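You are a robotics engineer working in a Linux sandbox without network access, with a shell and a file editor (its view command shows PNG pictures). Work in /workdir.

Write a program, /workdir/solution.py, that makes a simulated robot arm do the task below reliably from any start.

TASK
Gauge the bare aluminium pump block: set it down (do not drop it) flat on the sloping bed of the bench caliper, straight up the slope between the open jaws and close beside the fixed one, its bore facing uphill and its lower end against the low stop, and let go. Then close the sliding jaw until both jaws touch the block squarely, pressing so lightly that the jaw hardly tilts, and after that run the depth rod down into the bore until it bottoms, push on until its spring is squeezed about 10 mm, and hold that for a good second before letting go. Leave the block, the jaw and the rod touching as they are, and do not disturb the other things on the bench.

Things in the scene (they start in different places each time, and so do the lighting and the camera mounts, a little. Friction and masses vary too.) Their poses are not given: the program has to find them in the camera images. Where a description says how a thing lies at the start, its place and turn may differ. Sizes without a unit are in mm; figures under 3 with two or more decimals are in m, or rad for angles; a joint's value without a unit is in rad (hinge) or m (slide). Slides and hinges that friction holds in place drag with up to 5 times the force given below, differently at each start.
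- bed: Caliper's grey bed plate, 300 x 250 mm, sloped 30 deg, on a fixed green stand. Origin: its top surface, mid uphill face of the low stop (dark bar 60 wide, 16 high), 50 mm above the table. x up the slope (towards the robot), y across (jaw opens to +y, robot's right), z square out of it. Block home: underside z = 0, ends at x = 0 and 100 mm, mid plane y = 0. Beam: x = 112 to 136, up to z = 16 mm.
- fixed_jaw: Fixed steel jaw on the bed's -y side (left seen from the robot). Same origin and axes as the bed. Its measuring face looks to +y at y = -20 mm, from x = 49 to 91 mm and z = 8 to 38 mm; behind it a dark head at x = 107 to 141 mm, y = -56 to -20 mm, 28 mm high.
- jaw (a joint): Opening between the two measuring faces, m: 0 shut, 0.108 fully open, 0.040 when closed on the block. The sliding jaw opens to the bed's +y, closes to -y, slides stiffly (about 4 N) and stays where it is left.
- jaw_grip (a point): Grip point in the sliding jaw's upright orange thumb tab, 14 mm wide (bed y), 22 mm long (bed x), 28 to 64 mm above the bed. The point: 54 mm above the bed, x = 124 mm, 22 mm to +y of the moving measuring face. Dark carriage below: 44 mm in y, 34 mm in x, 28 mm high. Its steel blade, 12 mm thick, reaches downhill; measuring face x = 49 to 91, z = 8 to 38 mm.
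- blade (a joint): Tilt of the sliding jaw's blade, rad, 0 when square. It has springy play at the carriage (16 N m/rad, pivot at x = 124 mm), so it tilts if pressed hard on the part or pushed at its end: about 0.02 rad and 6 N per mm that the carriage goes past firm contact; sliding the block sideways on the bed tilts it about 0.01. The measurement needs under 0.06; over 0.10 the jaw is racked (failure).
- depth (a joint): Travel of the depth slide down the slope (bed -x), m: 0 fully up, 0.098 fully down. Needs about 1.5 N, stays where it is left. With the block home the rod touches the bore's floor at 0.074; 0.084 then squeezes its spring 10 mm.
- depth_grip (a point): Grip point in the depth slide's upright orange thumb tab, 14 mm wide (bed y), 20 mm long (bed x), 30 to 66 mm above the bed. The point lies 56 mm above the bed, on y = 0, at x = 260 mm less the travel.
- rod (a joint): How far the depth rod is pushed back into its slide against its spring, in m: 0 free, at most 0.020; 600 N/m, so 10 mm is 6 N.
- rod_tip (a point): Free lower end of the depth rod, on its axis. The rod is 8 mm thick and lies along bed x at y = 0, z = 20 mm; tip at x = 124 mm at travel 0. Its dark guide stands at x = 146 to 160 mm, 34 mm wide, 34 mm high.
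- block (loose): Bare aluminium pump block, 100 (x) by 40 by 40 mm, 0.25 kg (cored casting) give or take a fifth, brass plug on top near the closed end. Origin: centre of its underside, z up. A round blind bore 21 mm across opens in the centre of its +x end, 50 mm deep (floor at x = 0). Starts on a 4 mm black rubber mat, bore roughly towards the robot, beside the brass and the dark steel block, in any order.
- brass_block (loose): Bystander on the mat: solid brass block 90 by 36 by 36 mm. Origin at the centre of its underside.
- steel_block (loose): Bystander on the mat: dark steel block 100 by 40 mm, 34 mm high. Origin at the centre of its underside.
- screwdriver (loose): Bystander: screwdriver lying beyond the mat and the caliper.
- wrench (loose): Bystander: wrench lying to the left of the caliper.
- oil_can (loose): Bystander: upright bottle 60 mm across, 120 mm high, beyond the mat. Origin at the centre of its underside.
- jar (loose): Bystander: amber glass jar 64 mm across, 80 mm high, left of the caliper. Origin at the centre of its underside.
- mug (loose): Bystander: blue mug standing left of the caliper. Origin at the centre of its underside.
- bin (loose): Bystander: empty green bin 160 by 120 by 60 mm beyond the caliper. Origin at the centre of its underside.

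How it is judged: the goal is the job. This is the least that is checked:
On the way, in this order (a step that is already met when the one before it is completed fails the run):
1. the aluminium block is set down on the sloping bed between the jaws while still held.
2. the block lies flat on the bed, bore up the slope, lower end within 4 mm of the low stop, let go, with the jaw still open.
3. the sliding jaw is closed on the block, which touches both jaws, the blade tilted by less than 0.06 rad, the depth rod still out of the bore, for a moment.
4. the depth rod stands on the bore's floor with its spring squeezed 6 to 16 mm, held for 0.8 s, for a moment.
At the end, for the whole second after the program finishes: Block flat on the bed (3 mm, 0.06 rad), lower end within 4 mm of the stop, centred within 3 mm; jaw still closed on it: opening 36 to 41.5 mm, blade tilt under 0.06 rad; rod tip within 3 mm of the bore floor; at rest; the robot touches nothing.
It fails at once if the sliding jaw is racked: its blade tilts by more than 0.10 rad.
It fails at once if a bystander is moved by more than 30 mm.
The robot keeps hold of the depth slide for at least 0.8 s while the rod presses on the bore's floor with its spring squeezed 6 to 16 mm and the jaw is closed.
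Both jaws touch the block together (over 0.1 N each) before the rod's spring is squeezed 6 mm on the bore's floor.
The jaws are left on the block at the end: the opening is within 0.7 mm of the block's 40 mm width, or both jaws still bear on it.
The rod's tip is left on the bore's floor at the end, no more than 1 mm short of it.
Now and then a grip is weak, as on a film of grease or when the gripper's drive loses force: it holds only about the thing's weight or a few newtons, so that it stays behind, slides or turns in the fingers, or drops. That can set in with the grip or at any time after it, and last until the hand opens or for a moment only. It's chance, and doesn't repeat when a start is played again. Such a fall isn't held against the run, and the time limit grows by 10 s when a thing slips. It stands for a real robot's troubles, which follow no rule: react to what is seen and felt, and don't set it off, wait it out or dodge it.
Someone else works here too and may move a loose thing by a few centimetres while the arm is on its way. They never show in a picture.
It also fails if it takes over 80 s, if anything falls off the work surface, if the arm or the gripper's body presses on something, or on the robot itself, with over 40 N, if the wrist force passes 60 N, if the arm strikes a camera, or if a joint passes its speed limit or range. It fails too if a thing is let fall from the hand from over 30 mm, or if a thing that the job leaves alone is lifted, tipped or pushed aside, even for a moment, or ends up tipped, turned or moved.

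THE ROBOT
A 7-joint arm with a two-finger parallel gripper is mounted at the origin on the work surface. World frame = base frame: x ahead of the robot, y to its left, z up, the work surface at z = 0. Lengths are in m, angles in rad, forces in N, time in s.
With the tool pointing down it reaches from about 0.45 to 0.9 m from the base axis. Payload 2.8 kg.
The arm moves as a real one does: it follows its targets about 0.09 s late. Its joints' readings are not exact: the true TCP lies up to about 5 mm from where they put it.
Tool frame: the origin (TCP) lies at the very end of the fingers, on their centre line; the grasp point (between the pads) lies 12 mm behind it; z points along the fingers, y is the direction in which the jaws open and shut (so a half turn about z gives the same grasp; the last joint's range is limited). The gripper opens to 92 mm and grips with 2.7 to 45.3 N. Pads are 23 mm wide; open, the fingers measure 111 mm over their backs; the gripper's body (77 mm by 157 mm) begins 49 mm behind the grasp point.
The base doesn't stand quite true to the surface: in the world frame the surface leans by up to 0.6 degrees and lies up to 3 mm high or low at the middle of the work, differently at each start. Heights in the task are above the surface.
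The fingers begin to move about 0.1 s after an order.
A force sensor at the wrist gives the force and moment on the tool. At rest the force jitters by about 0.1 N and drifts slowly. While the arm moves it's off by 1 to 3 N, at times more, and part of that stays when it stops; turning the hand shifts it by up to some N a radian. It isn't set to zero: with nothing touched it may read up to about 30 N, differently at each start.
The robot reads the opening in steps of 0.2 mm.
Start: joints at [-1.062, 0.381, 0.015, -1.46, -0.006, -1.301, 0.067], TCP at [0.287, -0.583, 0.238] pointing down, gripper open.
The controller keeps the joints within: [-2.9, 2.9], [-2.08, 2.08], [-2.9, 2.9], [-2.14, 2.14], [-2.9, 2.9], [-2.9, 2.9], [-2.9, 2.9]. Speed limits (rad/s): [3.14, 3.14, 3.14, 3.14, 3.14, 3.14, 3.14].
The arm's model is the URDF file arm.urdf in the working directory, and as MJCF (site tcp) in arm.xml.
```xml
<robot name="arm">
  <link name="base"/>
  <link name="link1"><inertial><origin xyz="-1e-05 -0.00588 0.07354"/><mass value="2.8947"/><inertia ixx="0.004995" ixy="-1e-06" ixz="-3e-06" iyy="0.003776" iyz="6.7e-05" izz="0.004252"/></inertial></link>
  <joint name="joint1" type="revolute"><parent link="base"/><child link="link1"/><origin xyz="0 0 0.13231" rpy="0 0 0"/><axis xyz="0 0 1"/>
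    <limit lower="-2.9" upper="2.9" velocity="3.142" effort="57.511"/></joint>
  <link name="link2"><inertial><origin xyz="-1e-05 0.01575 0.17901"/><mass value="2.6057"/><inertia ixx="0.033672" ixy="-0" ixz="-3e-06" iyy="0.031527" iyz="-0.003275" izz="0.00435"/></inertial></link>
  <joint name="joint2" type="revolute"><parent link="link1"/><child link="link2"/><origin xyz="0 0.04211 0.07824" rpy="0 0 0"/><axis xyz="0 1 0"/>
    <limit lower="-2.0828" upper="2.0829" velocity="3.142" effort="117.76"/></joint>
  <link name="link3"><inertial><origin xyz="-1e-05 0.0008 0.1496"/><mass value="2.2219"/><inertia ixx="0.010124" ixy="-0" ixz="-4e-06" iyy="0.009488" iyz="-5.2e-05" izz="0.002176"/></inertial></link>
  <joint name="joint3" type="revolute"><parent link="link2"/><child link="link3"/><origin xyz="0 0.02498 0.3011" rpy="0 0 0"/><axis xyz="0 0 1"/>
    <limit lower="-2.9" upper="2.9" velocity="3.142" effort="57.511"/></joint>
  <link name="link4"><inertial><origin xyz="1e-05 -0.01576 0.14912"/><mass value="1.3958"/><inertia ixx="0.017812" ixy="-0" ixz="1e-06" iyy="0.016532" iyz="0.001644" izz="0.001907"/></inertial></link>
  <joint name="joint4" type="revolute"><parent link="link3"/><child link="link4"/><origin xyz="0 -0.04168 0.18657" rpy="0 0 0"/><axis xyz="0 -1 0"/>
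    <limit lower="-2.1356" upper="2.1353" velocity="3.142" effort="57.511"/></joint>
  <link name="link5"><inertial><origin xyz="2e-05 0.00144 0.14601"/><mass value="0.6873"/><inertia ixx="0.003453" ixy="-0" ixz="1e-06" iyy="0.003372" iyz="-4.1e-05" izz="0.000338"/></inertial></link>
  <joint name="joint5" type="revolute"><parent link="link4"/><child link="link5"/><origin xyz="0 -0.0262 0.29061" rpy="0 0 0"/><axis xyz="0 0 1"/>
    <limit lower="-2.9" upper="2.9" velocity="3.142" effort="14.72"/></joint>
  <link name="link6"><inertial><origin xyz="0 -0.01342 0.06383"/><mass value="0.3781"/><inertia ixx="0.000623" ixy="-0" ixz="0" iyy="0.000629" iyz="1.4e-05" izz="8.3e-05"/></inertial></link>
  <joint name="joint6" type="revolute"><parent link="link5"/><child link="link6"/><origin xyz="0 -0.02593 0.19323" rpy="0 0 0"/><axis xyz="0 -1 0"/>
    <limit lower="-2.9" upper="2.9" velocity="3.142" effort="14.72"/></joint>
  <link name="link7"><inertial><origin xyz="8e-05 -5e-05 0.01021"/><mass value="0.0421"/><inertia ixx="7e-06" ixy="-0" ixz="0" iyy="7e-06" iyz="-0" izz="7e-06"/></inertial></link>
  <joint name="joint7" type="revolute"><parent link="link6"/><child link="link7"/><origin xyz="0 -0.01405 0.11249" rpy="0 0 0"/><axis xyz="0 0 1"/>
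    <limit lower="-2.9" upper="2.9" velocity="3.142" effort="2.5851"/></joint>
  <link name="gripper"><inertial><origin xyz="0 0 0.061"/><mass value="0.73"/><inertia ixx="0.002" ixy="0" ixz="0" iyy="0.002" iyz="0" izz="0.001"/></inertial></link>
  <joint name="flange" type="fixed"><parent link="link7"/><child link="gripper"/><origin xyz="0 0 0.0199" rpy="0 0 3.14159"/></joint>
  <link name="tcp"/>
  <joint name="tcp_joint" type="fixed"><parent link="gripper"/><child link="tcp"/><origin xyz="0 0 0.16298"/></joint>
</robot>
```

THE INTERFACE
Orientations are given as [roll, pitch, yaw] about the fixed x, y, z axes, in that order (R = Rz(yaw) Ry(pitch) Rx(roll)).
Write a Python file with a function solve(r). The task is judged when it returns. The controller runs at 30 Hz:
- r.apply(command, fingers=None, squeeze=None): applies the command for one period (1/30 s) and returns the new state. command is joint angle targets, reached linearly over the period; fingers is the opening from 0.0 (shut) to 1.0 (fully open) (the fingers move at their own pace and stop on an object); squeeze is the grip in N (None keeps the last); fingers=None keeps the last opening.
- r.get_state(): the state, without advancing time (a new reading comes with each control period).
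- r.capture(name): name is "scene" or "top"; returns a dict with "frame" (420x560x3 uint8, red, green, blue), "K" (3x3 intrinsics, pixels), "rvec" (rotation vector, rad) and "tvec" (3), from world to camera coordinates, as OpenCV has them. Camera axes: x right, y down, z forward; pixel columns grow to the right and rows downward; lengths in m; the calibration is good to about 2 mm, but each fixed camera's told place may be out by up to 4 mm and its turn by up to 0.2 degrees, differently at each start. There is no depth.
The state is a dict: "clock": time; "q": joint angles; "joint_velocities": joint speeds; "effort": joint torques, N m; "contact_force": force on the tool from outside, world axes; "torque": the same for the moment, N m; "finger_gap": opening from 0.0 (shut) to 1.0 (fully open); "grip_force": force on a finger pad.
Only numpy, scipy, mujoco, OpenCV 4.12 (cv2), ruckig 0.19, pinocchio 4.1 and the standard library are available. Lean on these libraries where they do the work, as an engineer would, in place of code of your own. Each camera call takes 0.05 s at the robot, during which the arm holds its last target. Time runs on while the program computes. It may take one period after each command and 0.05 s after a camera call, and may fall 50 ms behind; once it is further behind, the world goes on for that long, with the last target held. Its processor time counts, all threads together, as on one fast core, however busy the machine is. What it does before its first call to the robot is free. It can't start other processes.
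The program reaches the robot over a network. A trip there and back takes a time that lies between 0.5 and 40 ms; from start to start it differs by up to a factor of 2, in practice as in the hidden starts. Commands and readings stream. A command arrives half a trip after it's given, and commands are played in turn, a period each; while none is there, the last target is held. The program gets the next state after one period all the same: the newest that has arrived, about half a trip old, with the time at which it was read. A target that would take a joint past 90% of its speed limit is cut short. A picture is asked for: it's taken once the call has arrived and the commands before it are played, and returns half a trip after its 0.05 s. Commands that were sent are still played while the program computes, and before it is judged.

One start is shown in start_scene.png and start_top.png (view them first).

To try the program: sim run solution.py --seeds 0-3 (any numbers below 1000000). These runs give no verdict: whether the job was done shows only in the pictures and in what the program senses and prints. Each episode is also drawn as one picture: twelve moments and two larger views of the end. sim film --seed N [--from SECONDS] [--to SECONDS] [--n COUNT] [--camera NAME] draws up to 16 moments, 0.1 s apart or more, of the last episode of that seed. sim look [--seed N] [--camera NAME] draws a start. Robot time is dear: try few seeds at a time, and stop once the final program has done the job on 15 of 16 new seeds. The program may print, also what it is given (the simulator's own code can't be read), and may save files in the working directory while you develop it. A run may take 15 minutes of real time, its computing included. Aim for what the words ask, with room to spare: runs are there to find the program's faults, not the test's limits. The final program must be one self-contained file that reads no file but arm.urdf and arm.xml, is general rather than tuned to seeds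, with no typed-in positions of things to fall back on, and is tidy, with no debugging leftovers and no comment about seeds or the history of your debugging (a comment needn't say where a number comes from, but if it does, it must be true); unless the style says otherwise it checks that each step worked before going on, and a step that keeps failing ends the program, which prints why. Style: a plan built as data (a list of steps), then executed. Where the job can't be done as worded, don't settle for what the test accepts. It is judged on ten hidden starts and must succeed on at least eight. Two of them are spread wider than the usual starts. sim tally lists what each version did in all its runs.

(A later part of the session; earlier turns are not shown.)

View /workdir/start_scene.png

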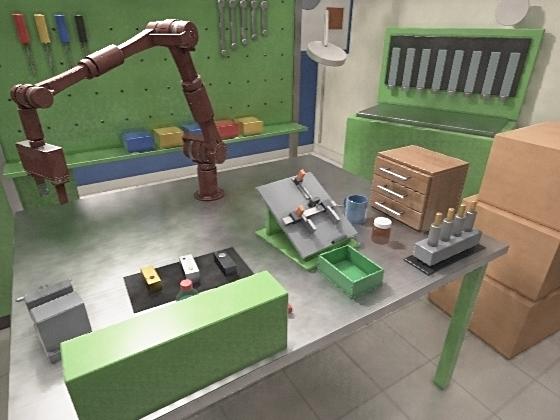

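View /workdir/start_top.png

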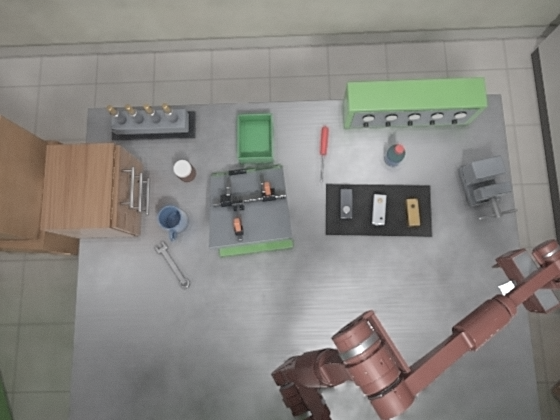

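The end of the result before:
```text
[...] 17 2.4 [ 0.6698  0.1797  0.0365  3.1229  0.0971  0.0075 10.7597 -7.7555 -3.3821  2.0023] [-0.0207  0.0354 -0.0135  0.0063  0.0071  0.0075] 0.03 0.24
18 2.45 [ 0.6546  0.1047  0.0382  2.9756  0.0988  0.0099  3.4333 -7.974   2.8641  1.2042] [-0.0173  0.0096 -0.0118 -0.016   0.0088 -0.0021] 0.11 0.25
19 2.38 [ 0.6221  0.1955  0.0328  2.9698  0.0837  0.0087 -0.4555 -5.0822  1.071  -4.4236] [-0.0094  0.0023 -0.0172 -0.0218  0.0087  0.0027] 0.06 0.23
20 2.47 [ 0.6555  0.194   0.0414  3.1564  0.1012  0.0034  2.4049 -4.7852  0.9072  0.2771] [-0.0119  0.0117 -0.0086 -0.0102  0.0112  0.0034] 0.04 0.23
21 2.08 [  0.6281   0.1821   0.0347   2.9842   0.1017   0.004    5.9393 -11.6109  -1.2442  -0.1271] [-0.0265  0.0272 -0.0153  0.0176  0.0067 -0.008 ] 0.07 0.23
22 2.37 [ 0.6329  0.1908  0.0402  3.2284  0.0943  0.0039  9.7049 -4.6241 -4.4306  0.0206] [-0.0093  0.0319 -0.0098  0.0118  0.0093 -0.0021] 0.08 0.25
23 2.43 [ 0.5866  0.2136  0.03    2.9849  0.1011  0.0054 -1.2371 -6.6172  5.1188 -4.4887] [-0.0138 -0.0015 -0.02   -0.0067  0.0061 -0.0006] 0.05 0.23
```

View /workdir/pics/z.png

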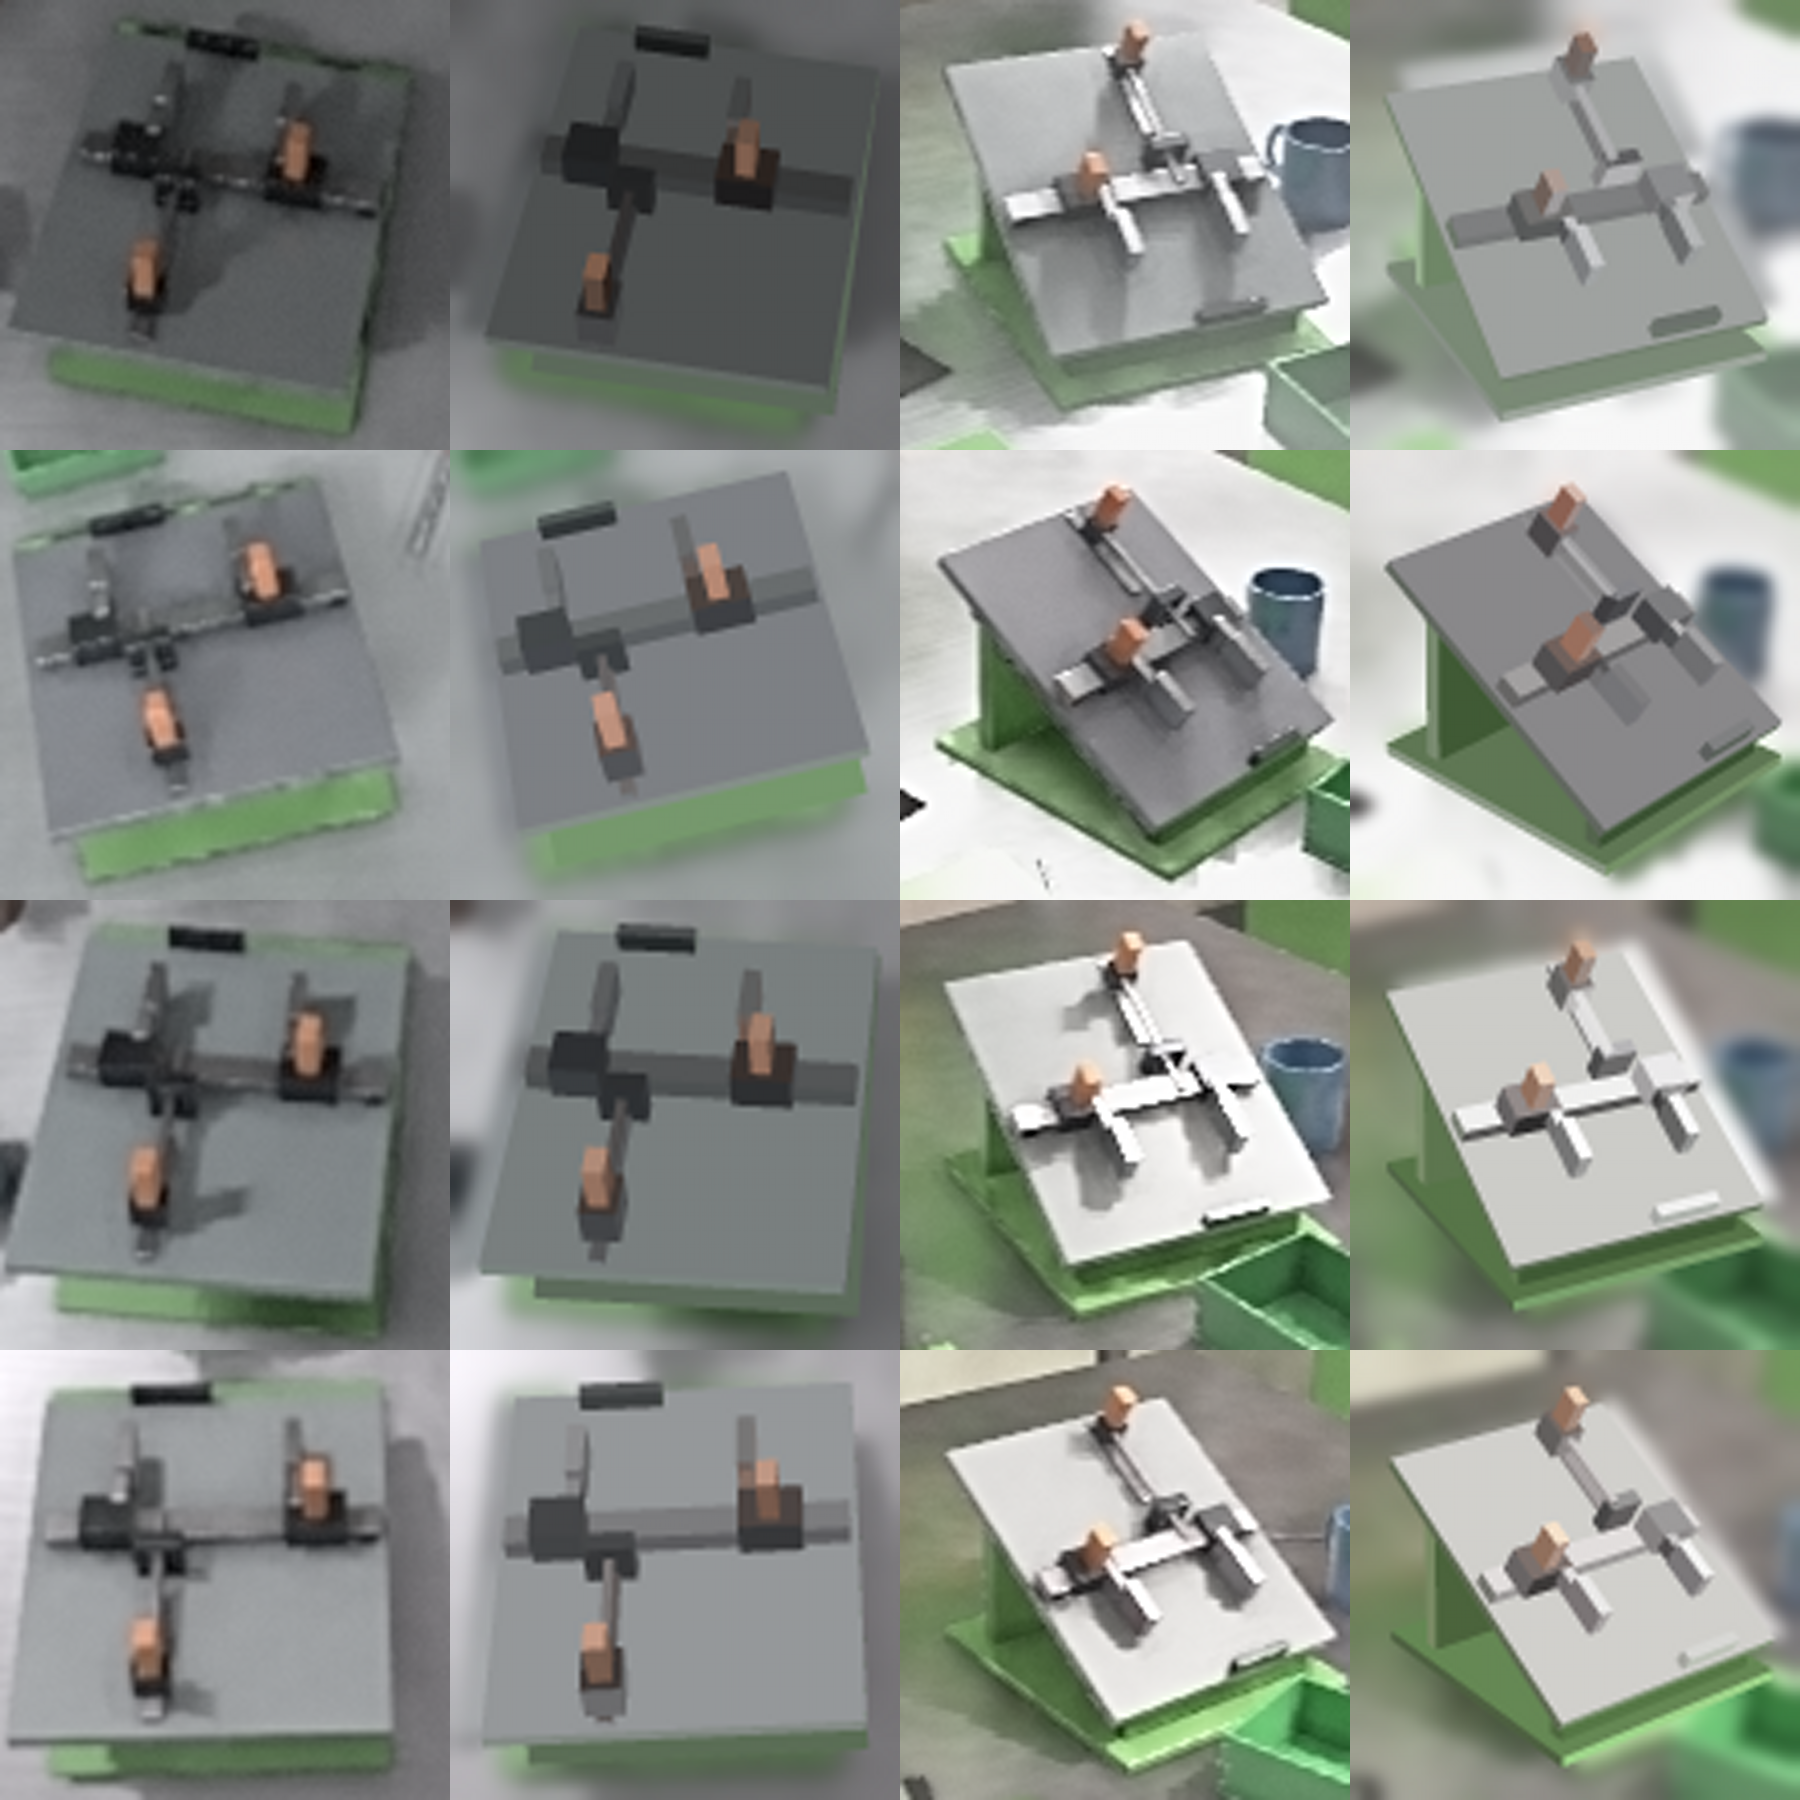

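```bash
cd /workdir; sed -i 's|,3)/25\*\*2|,3)/200**2|; s|sx0=-15,sx1=255,sy0=-80,sy1=170|sx0=-30,sx1=275,sy0=-85,sy1=170|; s|by0=-80|by0=-85|' dev/vis.py
cat > dev/cal.py <<'E'
from vis import *
from multiprocessing import Pool
import pickle
keys=list(D)
def one(a):
    s,Dm=a
    d=load(s); V=[View(d['top']),View(d['scene'])]
    sc,p0=guess(*V)
    m=lambda p:caliper(p,dict(zip(keys,p[6:])))
    p,pa=fit(V,m,np.r_[p0,Dm],[.0015]*3+[.01,.0015,.0015]+[1.5]*len(keys),[.05,.05,.002,1,.05,.05]+[8]*len(keys),blurs=(2,2,1.5,1.5,1,1,1,.7,.7,.7,.5,.5,.5,.5))
    return p
Dm=np.array([D[k] for k in keys],float)
with Pool(4) as P:
    for it in range(4):
        R=np.array(P.map(one,[(s,Dm) for s in range(24)]))
        Dm=np.median(R[:,6:-4],0)
print({k:(round(float(a),1),round(float(b),1)) for k,a,b in zip(keys,Dm,R[:,6:-4].std(0))})
print(np.c_[R[:,:6],R[:,-4:]]); pickle.dump((keys,R),open('data/cal.pkl','wb'))
acc=[]
for ci,n in enumerate(('top','scene')):
  row=[]
  for z in (0,30):
    a=0
    for s in range(24):
        v=View(load(s)[n]); p=R[s]; v.shift=p[-4:][2*ci:2*ci+2]
        X,Y=np.meshgrid(np.arange(-40,320,.5),np.arange(-110,190,.5),indexing='ij')
        a=a+v.sample(v.image,apply(pose(p[:3],(0,-np.pi/6,p[3])),np.stack([X,Y,X*0+z],-1)*MM))/24
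    row.append(a)
  acc.append(np.hstack(row))
cv2.imwrite('pics/z.png',np.vstack(acc)[...,::-1].astype(np.uint8))
E
time OMP_NUM_THREADS=1 python dev/cal.py
```

View /workdir/pics/z.png

```text
{'bx0': (-9.2, 1.8), 'by0': (-95.3, 1.0), 'bt': (7.4, 1.3), 'bey0': (-81.7, 1.0), 'bey1': (153.0, 0.8), 'st': (-8.8, 0.8), 'sx0': (-16.4, 5.5), 'sx1': (268.9, 1.6), 'sy0': (-81.0, 2.1), 'sy1': (150.7, 3.2), 'sz': (8.7, 7.4), 'nz0': (-7.2, 1.9), 'nz1': (34.8, 0.9), 'dx': (11.6, 1.1), 'dy': (14.3, 1.2), 'dz': (25.1, 1.2), 'ry': (12.8, 2.4), 'rz': (2.6, 1.3), 'rx1': (279.0, 1.4), 'lx0': (195.3, 1.5), 'lx1': (212.7, 1.4), 'ly0': (-70.7, 1.0), 'ly1': (139.1, 1.4), 'fx0': (5.0, 3.2), 'fx1': (20.5, 0.3)}
[[ 0.6607  0.1487  0.0512  2.9604  0.0834  0.0069 -0.0258 -0.6293 -0.5625 -1.1926]
 [ 0.6908  0.1896  0.0487  3.3353  0.0915  0.0131 -0.5356  0.0081 -0.4914  1.3923]
 [ 0.6658  0.1952  0.0506  2.9843  0.0931  0.0116 -0.0491 -0.6888 -0.1554 -0.4536]
 [ 0.6104  0.1789  0.0488  3.1945  0.1034  0.0038  0.3673 -0.2523  0.2249  0.8684]
 [ 0.6618  0.1425  0.051   2.9748  0.0967  0.0053  0.4158 -0.1585  0.0839 -0.8902]
 [ 0.6043  0.2499  0.0501  3.0749  0.087   0.0069 -0.181  -0.2862 -0.3618 -0.1435]
 [ 0.6349  0.1495  0.0499  3.1003  0.0832  0.0047  0.2783 -0.0319  0.2094 -0.0907]
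 [ 0.5606  0.2553  0.0506  3.0403  0.0852  0.0058  0.474   0.0556  0.6468 -0.8293]
 [ 0.6335  0.175   0.0488  3.2702  0.0842  0.0054 -0.1562  0.4281  0.2826  1.047 ]
 [ 0.6542  0.2529  0.05    3.2765  0.0988  0.0179 -0.1864 -0.5341 -0.5195 -0.2185]
 [ 0.6565  0.2073  0.0502  3.0091  0.1015  0.0048  0.2407  0.2292  0.0925 -0.1219]
 [ 0.5989  0.1696  0.049   2.9561  0.0941  0.0062 -0.2628  0.2628 -0.1475  0.8387]
 [ 0.5458  0.2512  0.0488  3.0095  0.1036  0.0103 -0.4476 -0.0542 -0.3967  1.575 ]
 [ 0.6403  0.1966  0.0498  3.051   0.1058  0.0127  0.1161 -0.4318 -0.1262  0.0387]
 [ 0.6683  0.1867  0.0497  3.302   0.1025  0.0063 -0.2592 -0.2236 -0.3285  0.2524]
 [ 0.6298  0.1206  0.0493  2.9648  0.1038  0.005  -0.3608  0.1767 -0.2243  0.7099]
 [ 0.6937  0.1786  0.0497  3.0814  0.0884  0.0066  0.3608  0.3195  0.8837 -0.1411]
 [ 0.6948  0.1423  0.0488  3.1184  0.0952  0.0069 -0.4103  0.2842 -0.4711  0.9208]
 [ 0.6807  0.0941  0.0495  2.9828  0.0961  0.0093  0.342   0.1784  0.3147  0.4581]
 [ 0.6322  0.1913  0.0505  2.9707  0.0829  0.0081 -0.5688 -0.6394 -0.746  -0.271 ]
 [ 0.6691  0.1818  0.0495  3.1582  0.0965  0.0072  0.0228 -0.0385  0.0094  0.5411]
 [ 0.6577  0.153   0.0506  2.9741  0.0966  0.0048 -0.3034 -0.8818 -0.8455 -0.8636]
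 [ 0.6499  0.16    0.0492  3.2143  0.0899  0.0006  0.6608  0.0858  0.3719 -0.1346]
 [ 0.6026  0.2158  0.0503  2.9842  0.0961  0.0066  0.8543 -0.4219  0.4104 -0.3931]]

real	0m37.895s
user	2m17.410s
sys	0m1.645s
```

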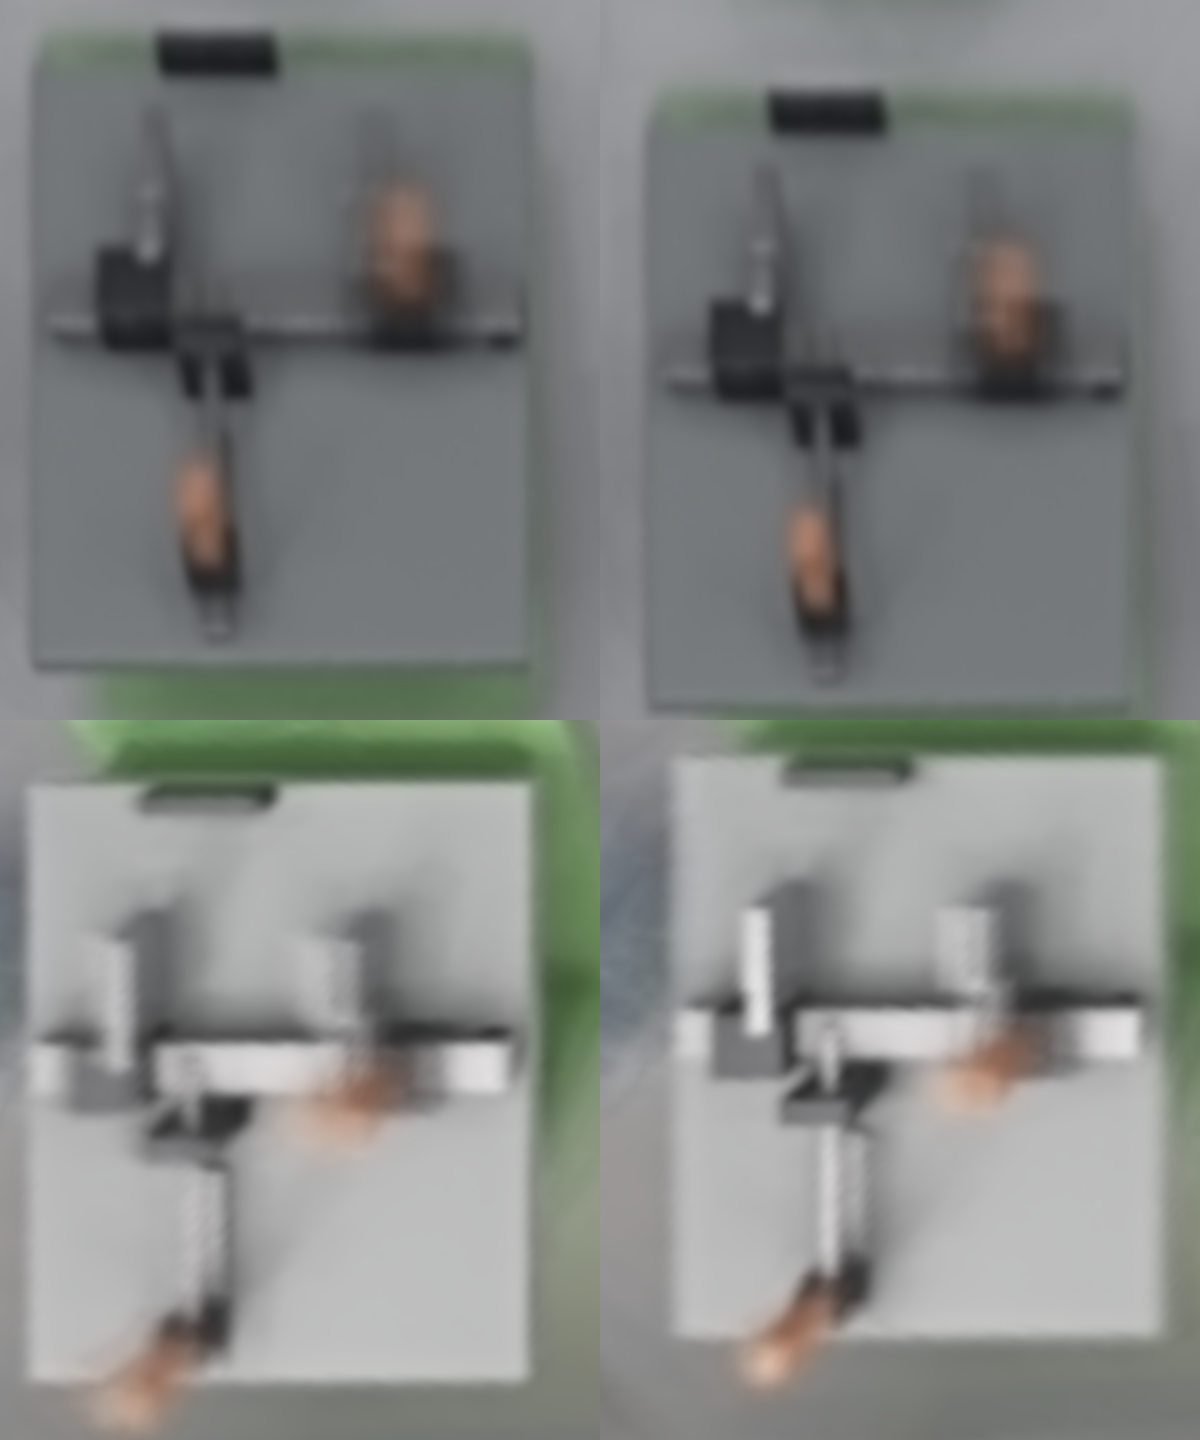

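```bash
cd /workdir; cat > dev/blk.py <<'E'
from vis import *
import mujoco
m=mujoco.MjModel.from_xml_path('arm.xml'); dd=mujoco.MjData(m); dd.qpos[:]=[-1.062, 0.381, 0.015, -1.46, -0.006, -1.301, 0.067]; mujoco.mj_kinematics(m,dd); print(dd.site_xpos,dd.site_xmat.reshape(3,3))
C=.003
X,Y=np.meshgrid(np.arange(.25,.95,C),np.arange(-.7,.5,C),indexing='ij')
def cands(top,feat,k=3):
    f=top.sample(feat,np.stack([X,Y,X*0+.042],-1))
    u,v=np.mgrid[-22:23,-22:23]*C; A=np.arange(0,np.pi,np.pi/30); sc=[]
    for a in A:
        e=np.maximum(abs(u*np.cos(a)+v*np.sin(a))-.05,abs(v*np.cos(a)-u*np.sin(a))-.02)
        i=e<-.001; o=(e>.001)&(e<.01); sc.append(cv2.filter2D(f,-1,i/i.sum()-o/o.sum()))
    sc=np.array(sc); b=sc.max(0); pk=np.argwhere(b==cv2.dilate(b,np.ones((25,25))))
    pk=sorted(map(tuple,pk),key=lambda p:-b[p])[:k]
    return [(b[p],X[p],Y[p],A[sc[:,p[0],p[1]].argmax()]) for p in pk]
ims=[]
for s in range(24):
    d=load(s); V=[View(d['top']),View(d['scene'])]; t=time.process_time()
    c=cands(V[0],V[0].image.min(2),4); t=time.process_time()-t
    _,x,y,a=c[0]; a=a if np.cos(a)<0 else a+np.pi
    mod=lambda p:[[box(pose(p[:3],(0,0,p[3])),(-50,50),(-20,20),(0,40))]]
    p,_=fit(V[:1],mod,[x,y,.004,a],[.0015]*3+[.03],[.02,.02,.002,.3])
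    p2,_=fit(V,mod,[x,y,.004,a],[.0015]*3+[.03],[.02,.02,.002,.3])
    print(s,np.round([q[0] for q in c]),p[:4],p2[:4]-p[:4],p2[4:],round(t,2))
    U,W=np.meshgrid(np.arange(-70,70,.6),np.arange(-90,90,.6),indexing='ij')
    im=V[0].sample(V[0].image,apply(pose(p[:3],(0,0,p[3])),np.stack([U,W,U*0+40],-1)*MM))
    cv2.rectangle(im,(117,33),(183,200),(255,0,0),1); ims.append(im)
cv2.imwrite('pics/z.png',np.vstack([np.hstack(ims[i:i+6]) for i in range(0,24,6)])[...,::-1].astype(np.uint8))
E
OMP_NUM_THREADS=1 python dev/blk.py
```

View /workdir/pics/z.png

```text
[[ 0.2868 -0.5832  0.2384]] [[ 0.4415 -0.8972 -0.0004]
 [-0.8972 -0.4415  0.0002]
 [-0.0003  0.0002 -1.    ]]
0 [104.  55.  48.  39.] [ 0.5132 -0.3539  0.0039  2.9711] [-0.0015  0.0004  0.0008  0.0031] [ 0.0262 -0.3285 -0.1178 -0.5512] 0.15
1 [143.  77.  70.  50.] [ 0.4609 -0.1832  0.004   3.2208] [ 0.0012 -0.0024 -0.0013 -0.0063] [-0.5844  0.2554 -0.4591  1.0856] 0.16
2 [105.  64.  59.  44.] [ 0.5101 -0.2447  0.004   2.5007] [-0.0007  0.0006  0.0001 -0.0068] [ 0.1926 -0.1613  0.2027 -0.0641] 0.15
3 [117.  66.  60.  52.] [ 0.6301 -0.187   0.0041  2.9495] [-0.0005  0.0009  0.0002 -0.0059] [ 0.1677 -0.0881  0.1129 -0.1638] 0.15
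4 [150.  80.  57.  45.] [ 0.5206 -0.2867  0.0041  2.9901] [-0.0014  0.0016  0.0008  0.0018] [ 0.4141 -0.3197  0.2133 -0.664 ] 0.14
5 [79. 46. 44. 44.] [ 0.5318 -0.1961  0.004   3.104 ] [-0.     -0.0014 -0.0002  0.0032] [-0.3596  0.0374 -0.3419  0.2635] 0.15
6 [108.  57.  44.  39.] [ 0.4518 -0.2872  0.0041  3.0324] [0.0003 0.0016 0.0001 0.0017] [ 0.49    0.022   0.4118 -0.1115] 0.15
7 [141.  72.  64.  63.] [ 0.4496 -0.0428  0.0039  3.2651] [-0.0008  0.0014  0.0007  0.0029] [ 0.3577 -0.1379  0.2337 -0.6215] 0.15
8 [115.  61.  48.  47.] [ 0.5249 -0.3026  0.0043  2.4179] [ 0.002   0.0019 -0.0006  0.009 ] [0.5127 0.2947 0.5356 0.1559] 0.14
9 [108.  51.  40.  39.] [ 0.413  -0.2562  0.004   3.2001] [0.0003 0.0014 0.0001 0.0013] [ 0.3823  0.0072  0.3054 -0.0208] 0.14
10 [119.  73.  57.  47.] [ 0.4525 -0.1432  0.004   3.1827] [ 0.0013  0.0023 -0.0001  0.0003] [0.6751 0.3825 0.7422 0.0927] 0.14
11 [115.  73.  58.  54.] [ 0.408  -0.4384  0.004   2.7594] [ 0.0001 -0.0006 -0.0002 -0.0071] [-0.1107 -0.0618 -0.1385  0.2925] 0.14
12 [123.  82.  77.  68.] [ 0.4526 -0.0859  0.0039  2.9307] [-0.0003 -0.0008 -0.0002 -0.0068] [-0.2235 -0.0573 -0.0653  0.2022] 0.14
13 [98. 45. 43. 43.] [ 0.4761 -0.3708  0.0039  3.4741] [ 0.0003 -0.     -0.0001 -0.005 ] [0.0301 0.1746 0.0328 0.1244] 0.14
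14 [157. 113.  97.  90.] [ 0.5723 -0.1892  0.0039  3.1114] [ 0.001  -0.0001 -0.0004  0.0018] [-0.001   0.2031  0.141   0.3025] 0.14
15 [122.  62.  53.  53.] [ 0.4124 -0.2278  0.004   2.8574] [-0.0006 -0.0002  0.0001 -0.0056] [-0.1107 -0.1541 -0.3103 -0.2763] 0.14
16 [112.  84.  80.  54.] [ 0.5472 -0.0937  0.0041  4.1612] [ 0.0014  0.0016 -0.0001  0.0056] [0.3201 0.2199 0.3081 0.0093] 0.14
17 [73. 44. 36. 33.] [ 0.4651 -0.3706  0.004   2.9179] [ 0.0005 -0.0028 -0.0005 -0.0125] [-0.6815 -0.0074 -0.5655  0.3709] 0.14
18 [146.  70.  55.  47.] [ 0.4804 -0.2216  0.004   3.229 ] [ 0.0013  0.0003 -0.0005 -0.    ] [0.1396 0.2942 0.2766 0.3188] 0.15
19 [163.  96.  68.  56.] [ 0.555  -0.3076  0.004   3.3583] [-0.0013 -0.0024 -0.0001 -0.0019] [-0.654  -0.3985 -0.6912 -0.0838] 0.14
20 [85. 44. 44. 42.] [ 0.5426 -0.3446  0.0042  3.7007] [-0.0004  0.0012 -0.      0.0093] [ 0.3534 -0.1344  0.2354 -0.2474] 0.14
21 [117.  63.  62.  48.] [ 0.5034 -0.3797  0.0041  3.0214] [ 0.0002 -0.002  -0.0004 -0.006 ] [-0.3681  0.1095 -0.3564  0.2228] 0.15
22 [110.  78.  74.  69.] [ 0.5531 -0.3235  0.0041  3.2297] [-0.0006  0.0024  0.0004  0.0036] [ 0.5754 -0.1137  0.3747 -0.3214] 0.15
23 [157.  76.  63.  57.] [ 0.4891 -0.3164  0.0041  2.7258] [-0.0006  0.0035  0.0005  0.0068] [ 0.8947 -0.0901  0.7718 -0.3331] 0.14
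```

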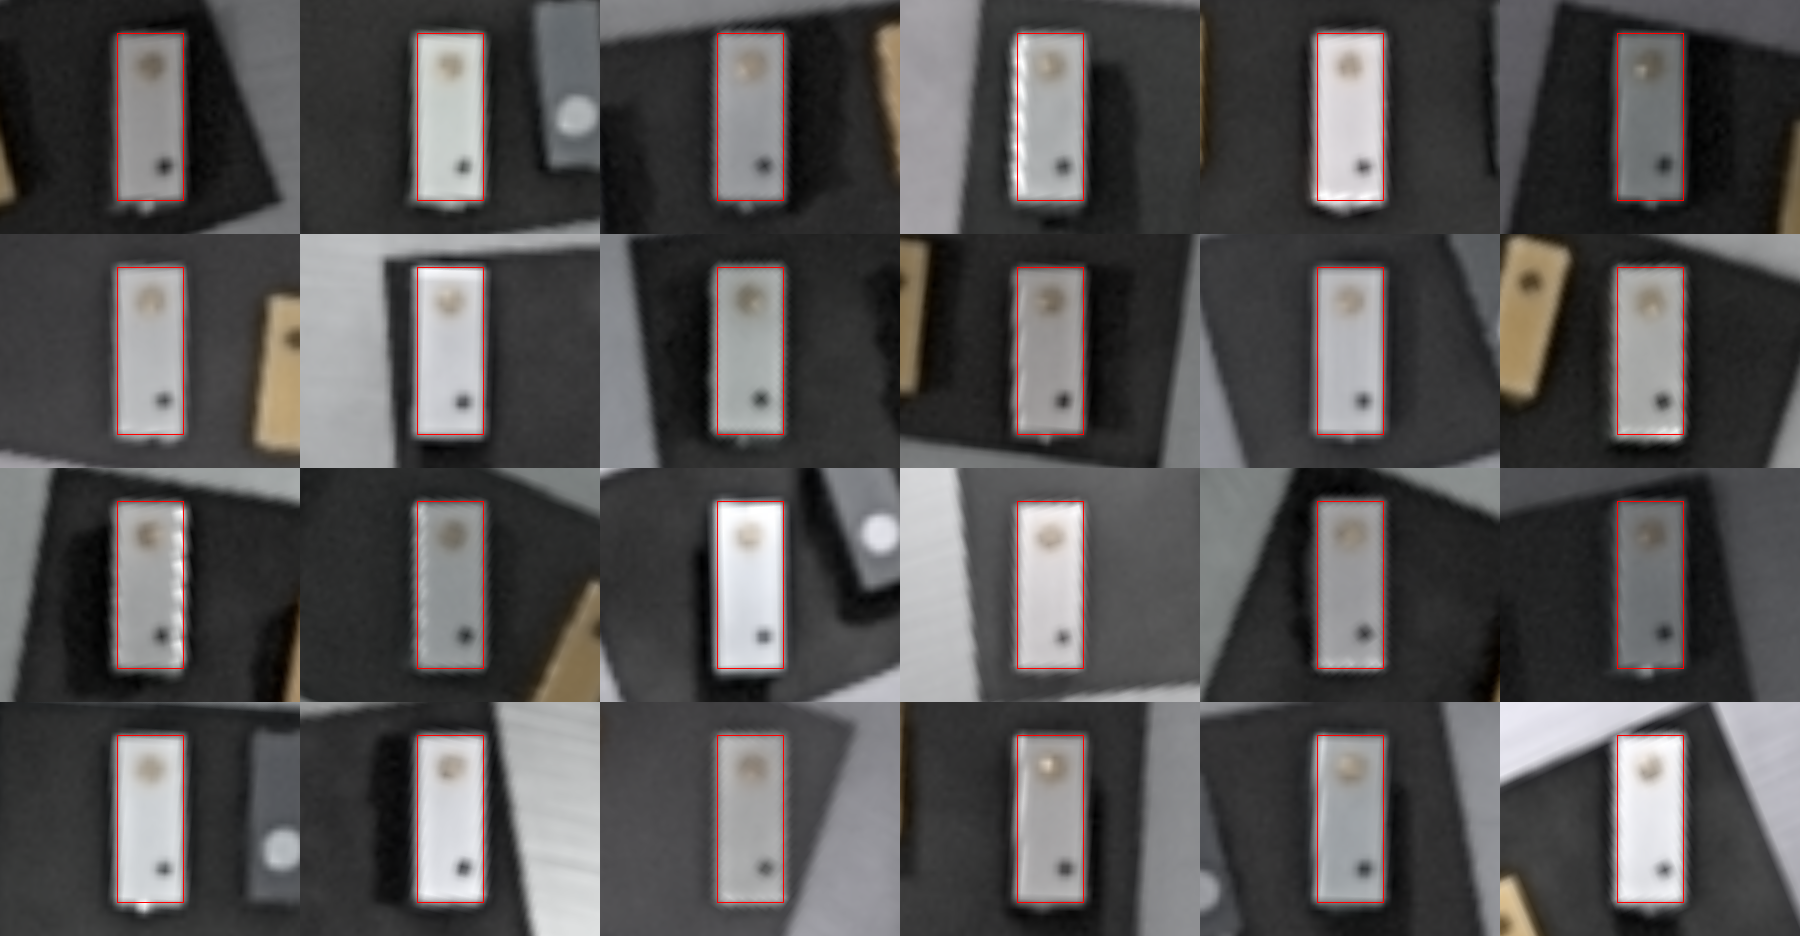

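```bash
cd /workdir; cat > dev/rec.py <<'E'

# ---- dev recorder
import pickle as _pk
class _Rec:
    def __init__(s,r): s.r=r; s.log=[]; s.caps=[]; s.marks=[]
    def apply(s,q,fingers=None,squeeze=None):
        if '_inject' in globals(): fingers,squeeze=_inject(s,fingers,squeeze)
        st=s.r.apply(q,fingers,squeeze); s.log.append((np.array(q),fingers,squeeze,st)); return st
    def get_state(s): return s.r.get_state()
    def capture(s,n):
        c=s.r.capture(n); s.caps.append((n,s.r.get_state(),c)); return c
_solve=solve; _print=print
def solve(r):
    global print
    R=_Rec(r)
    def print(*a):
        t=r.get_state()['clock']; R.marks.append((t,' '.join(map(str,a)))); _print('%5.1f'%t,*a)
    np.set_printoptions(precision=4,suppress=True,linewidth=170)
    try: _solve(R)
    finally:
        tag='%.5f'%[c for n,_,c in R.caps if n=='top'][0]['tvec'][0]
        _print('TAG',tag); _pk.dump((R.log,R.caps,R.marks),open('/workdir/data/run_%s.pkl'%tag,'wb'))
E
cat > dev/run.sh <<'E'
#!/bin/bash
# usage: run.sh program seeds [inject file]
cd /workdir; cat $1 $3 dev/rec.py > dev/recorded.py
sim run dev/recorded.py --seeds $2 | tee data/last.txt | grep -v TAG
awk '/^seed/{s=$2; sub(":","",s)} /TAG/{system("mv data/run_"$2".pkl data/r"s".pkl")}' data/last.txt
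E
chmod +x dev/run.sh
python - <<'E'
v=open('dev/vis.py').read().split("if __name__")[0].replace("from view import load\n","")
import re
v=re.sub(r"D=dict\(.*\)\n","D=dict(bx0=-10,by0=-95,bt=8,bey0=-82,bey1=153,st=-9,sx0=-17,sx1=269,sy0=-81,sy1=151,sz=9,nz0=4,nz1=35,dx=12,dy=14,dz=26,ry=12,rz=3,rx1=279,lx0=195,lx1=213,ly0=-70,ly1=139,fx0=5,fx1=20)\n",v)
b=open('dev/blk.py').read(); b=b[b.index('C=.003'):b.index('ims=[]')]
open('dev/probe.py','w').write(v+b+'''
import mujoco
m=mujoco.MjModel.from_xml_path('arm.xml'); dd=mujoco.MjData(m)
def fk(q):
    dd.qpos[:]=q; mujoco.mj_kinematics(m,dd); T=np.eye(4); T[:3,3]=dd.site_xpos[0]; T[:3,:3]=dd.site_xmat[0].reshape(3,3); return T
def ik(T,q):
    q=q.copy(); J=np.zeros((6,7))
    for _ in range(4):
        F=fk(q); mujoco.mj_comPos(m,dd); mujoco.mj_jacSite(m,dd,J[:3],J[3:],0)
        e=np.r_[T[:3,3]-F[:3,3],Rotation.from_matrix(T[:3,:3]@F[:3,:3].T).as_rotvec()]
        i=[0,1,3,4,5,6]; q[i]+=np.linalg.solve(J[:,i],e)
    return q
class A:
    def __init__(s,r): s.r=r; s.s=r.get_state(); s.q=s.s['q']; s.T=fk(s.q); s.g=.092; s.sq=45
    def step(s,T=None):
        if T is not None: s.T=T; s.q=ik(T,s.q)
        s.s=s.r.apply(s.q,s.g/.092,s.sq)
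    def wait(s,t):
        for _ in range(int(t*30)): s.step()
    def move(s,T,v=.3):
        T0=s.T; d=T[:3,3]-T0[:3,3]; w=Rotation.from_matrix(T[:3,:3]@T0[:3,:3].T).as_rotvec()
        n=int(30*max(np.linalg.norm(d)/v,np.linalg.norm(w)/1.,.6))
        for u in np.arange(1,n+1)/n:
            u=u**3*(10-15*u+6*u*u); X=T0.copy(); X[:3,3]+=u*d; X[:3,:3]=Rotation.from_rotvec(u*w).as_matrix()@T0[:3,:3]; s.step(X)
    def guard(s,d,dist,v,thr):
        s.wait(.3); f0=s.s['contact_force']@d
        for i in range(int(dist/v*30)):
            X=s.T.copy(); X[:3,3]+=d*v/30; s.step(X)
            if f0-s.s['contact_force']@d>thr: return True
        return False
    def rel(s,d,v=.3):
        X=s.T.copy(); X[:3,3]+=d; s.move(X,v)
def solve(r):
    a=A(r); look=lambda:[View([r.capture(n)]) for n in('top','scene')]
    V=look(); p,_=fit(V,caliper,guess(*V)[1],[.0015]*3+[.01,.0015,.0015],[.05,.05,.002,1,.05,.05]); print(p)
    V[0].shift=p[6:8]; V[1].shift=p[8:]; B=pose(p[:3],(0,-np.pi/6,p[3])); Bi=np.linalg.inv(B); bx,by,bz=B[:3,:3].T
    _,x,y,t=cands(V[0],V[0].image.min(2))[0]; t=t if np.cos(t)<0 else t+np.pi
    b,_=fit(V[:1],lambda p:[[box(pose(p[:3],(0,0,p[3])),(-50,50),(-20,20),(0,40))]],[x,y,.004,t],[.0015]*3+[.03],[.02,.02,.002,.3],shift_sigma=.1)
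    K=pose(b[:3],(0,0,b[3])); H=lambda x,y,z,t=0:pose(np.array([x,y,z])*MM,(np.pi,0,np.pi+t))
    at=lambda n:print(n,(Bi@fk(a.s['q']))[:3,3]/MM,(Bi@a.T)[:3,3]/MM,a.s['finger_gap']*92,a.s['grip_force'])
    a.g=.066; a.move(K@H(-22,0,130)); a.wait(.2); look(); a.move(K@H(-22,0,60)); a.wait(.2); look(); print('descend')
    print(a.guard(np.array([0,0,-1.]),.048,.05,8)); a.wait(.3); print('close'); a.g=0; a.wait(1); print('press'); a.guard(np.array([0,0,-1.]),.01,.01,6); print('lift')
    a.rel([0,0,.02]); a.wait(.5); look(); a.rel([0,0,.12]); a.wait(.5); look(); print('carry')
    a.move(B@H(33,150,110)); a.wait(.3); look(); a.move(B@H(33,12,82)); a.wait(.5); look(); a.move(B@H(33,12,42)); at('lower')
    a.guard(-bz,.04,.02,5); at('bed'); a.wait(.3); a.rel(bz*.004); a.guard(-by,.025,.01,4); at('fixed'); y0=(Bi@fk(a.s['q']))[1,3]/MM; a.wait(.3); a.rel(by*.003); a.guard(-bx,.015,.01,4); at('stop'); a.wait(.3); a.rel(bx*.002); a.guard(-bz,.01,.01,4); at('bed'); a.wait(.3); look()
    a.g=.056; a.wait(.7); a.rel(bz*.08); a.g=.04; j=p[4]/MM+2+y0
    a.move(B@H(124,j,90)); a.wait(.2); look(); a.guard(-bz,.043,.05,8); a.wait(.3); at('tab'); a.g=0; a.wait(1); at('gripped')
    a.guard(-by,(j-y0-50)*MM,.025,35); at('near'); F=[]
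    for i in range(100):
        X=a.T.copy(); X[:3,3]-=by*.004/30; a.step(X); F.append(a.s['contact_force']@by)
        if i>20 and F[-1]>np.mean(F[10:20])+7: break
    at('closed'); a.wait(.7); at('closed'); a.g=.03; a.wait(.7); a.rel(bz*.045); a.g=.046; t=260-p[5]/MM
    a.move(B@H(t,y0,92,np.pi/2)); a.wait(.2); look(); a.guard(-bz,.046,.05,8); a.wait(.3); at('tab'); a.g=0; a.wait(1); at('gripped')
    a.guard(-bx,(t-200)*MM,.03,25); at('near'); a.guard(-bx,.026,.01,25); at('in'); a.wait(1.2); at('held'); look()
    for g in np.linspace(.018,.046,45): a.g=g; a.step()
    a.wait(.3); a.rel(bz*.06); a.move(B@H(150,250,150)); a.wait(.2); V=look()
''')
E
dev/run.sh dev/probe.py 0-1; ls pics
```

```text
seed 0: ran (48.12 s, 0.5 s of it while the program computed)
  peaks (forces smoothed over 0.04 s; joint_speed as a share of its limit): {'wrist_N': 13.95, 'joint_speed': 0.56}
  printed:
      0.4 [ 0.6606  0.1495  0.0506  2.9632  0.0835  0.0061 -0.0214 -0.6033 -0.3861 -0.7883]
      3.0 descend
      4.2 False
      4.5 close
      5.5 press
      6.2 lift
      8.6 carry
     12.1 lower [32.1793 13.1232 43.0179] [33. 12. 42.] 39.97650141952392 44.760600328445435
     14.0 bed [32.8969 12.046  14.286 ] [33.     12.     10.6667] 39.97650141952392 44.769410490989685
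     16.6 fixed [32.3766  3.4067 14.8257] [33.     -2.     14.6667] 39.97650141952392 44.7953063249588
     18.3 stop [32.3243  3.4113 14.7448] [28.      1.     14.6667] 39.97650141952392 44.788225293159485
     19.7 bed [32.2729  3.4194 14.6909] [30.      1.     12.3333] 39.97650141952392 44.77770209312439
     23.8 tab [123.9996  88.9251  48.3562] [124.      88.9469  48.3333] 39.97650141952392 0.0
     24.8 gripped [124.0384  88.404   48.3912] [124.      88.9469  48.3333] 14.00192181699061 44.89068925380707
     26.5 near [123.9247  70.0099  48.7597] [124.      53.9469  48.3333] 14.00192181699061 45.02005934715271
     29.9 closed [123.7685  54.6042  48.9814] [124.      40.6135  48.3333] 14.00192181699061 45.02796471118927
     30.6 closed [123.7664  54.1727  48.9872] [124.      40.6135  48.3333] 14.00192181699061 45.02785921096802
     35.2 tab [253.9435   3.4195  47.0246] [253.9494   3.4067  47.    ] 46.06429351386766 0.0
     36.2 gripped [256.4241   3.5278  46.9405] [253.9494   3.4067  47.    ] 19.886787508189563 44.96511161327362
     38.3 near [208.0171   4.0837  46.9966] [200.9494   3.4067  47.    ] 19.886787508189563 44.969987869262695
     41.2 in [181.6536   4.3658  47.048 ] [175.2827   3.4067  47.    ] 19.886787508189563 44.999926686286926
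     42.4 held [180.8143   4.3742  47.0472] [175.2827   3.4067  47.    ] 19.886787508189563 45.00570237636566
seed 1: ran (48.37 s, 0.47 s of it while the program computed)
  peaks (forces smoothed over 0.04 s; joint_speed as a share of its limit): {'wrist_N': 14.69, 'joint_speed': 0.64}
  printed:
      0.4 [ 0.6913  0.1882  0.0487  3.3351  0.0905  0.014  -0.7787  0.2419 -0.5073  1.3316]
      3.3 descend
      4.6 False
      4.9 close
      5.9 press
      6.4 lift
      8.9 carry
     12.2 lower [33.0705 13.2516 43.4268] [33. 12. 42.] 40.17942782266871 44.39846634864807
     14.1 bed [32.9012 12.0711 14.7896] [33.     12.     10.6667] 40.17942782266871 44.39469337463379
     16.6 fixed [33.0695  4.2401 14.9053] [33.     -1.     14.6667] 40.17942782266871 44.460461139678955
     18.4 stop [29.6745  4.0663 14.9226] [26.6667  2.     14.6667] 40.17942782266871 44.49371874332428
     20.0 bed [29.6452  4.0908 14.7945] [28.6667  2.     11.3333] 40.17942782266871 44.46433067321777
     24.1 tab [124.004   96.7567  48.3734] [124.      96.7166  48.3333] 39.97650141952392 0.0
     25.1 gripped [124.0177  99.1551  48.4812] [124.      96.7166  48.3333] 14.00192181699061 44.97322618961334
     27.0 near [124.1725  74.1173  48.5777] [124.      55.05    48.3333] 14.00192181699061 45.0591641664505
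     30.4 closed [124.2127  58.8936  48.5644] [124.      41.7166  48.3333] 14.00192181699061 45.06561756134033
     31.1 closed [124.2136  58.4868  48.5608] [124.      41.7166  48.3333] 14.00192181699061 45.06526708602905
     35.8 tab [245.9938   4.1972  47.0217] [246.0001   4.2401  47.    ] 46.06429351386766 0.0
     36.8 gripped [247.6235   4.3541  46.9737] [246.0001   4.2401  47.    ] 19.886787508189563 45.00090301036835
     38.6 near [204.4823   4.2432  46.7673] [200.0001   4.2401  47.    ] 19.886787508189563 45.013784766197205
     41.5 in [176.6466   4.1968  46.6924] [174.3334   4.2401  47.    ] 19.886787508189563 45.017462968826294
     42.6 held [175.8615   4.2016  46.6903] [174.3334   4.2401  47.    ] 19.886787508189563 45.01370966434479
seed 0 drawn, picture: /workdir/pics/film_26_0.png
seed 1 drawn, picture: /workdir/pics/film_26_1.png
2 run
all_scene.png
all_top.png
film_26_0.png
film_26_1.png
look_1.png
z.png
```

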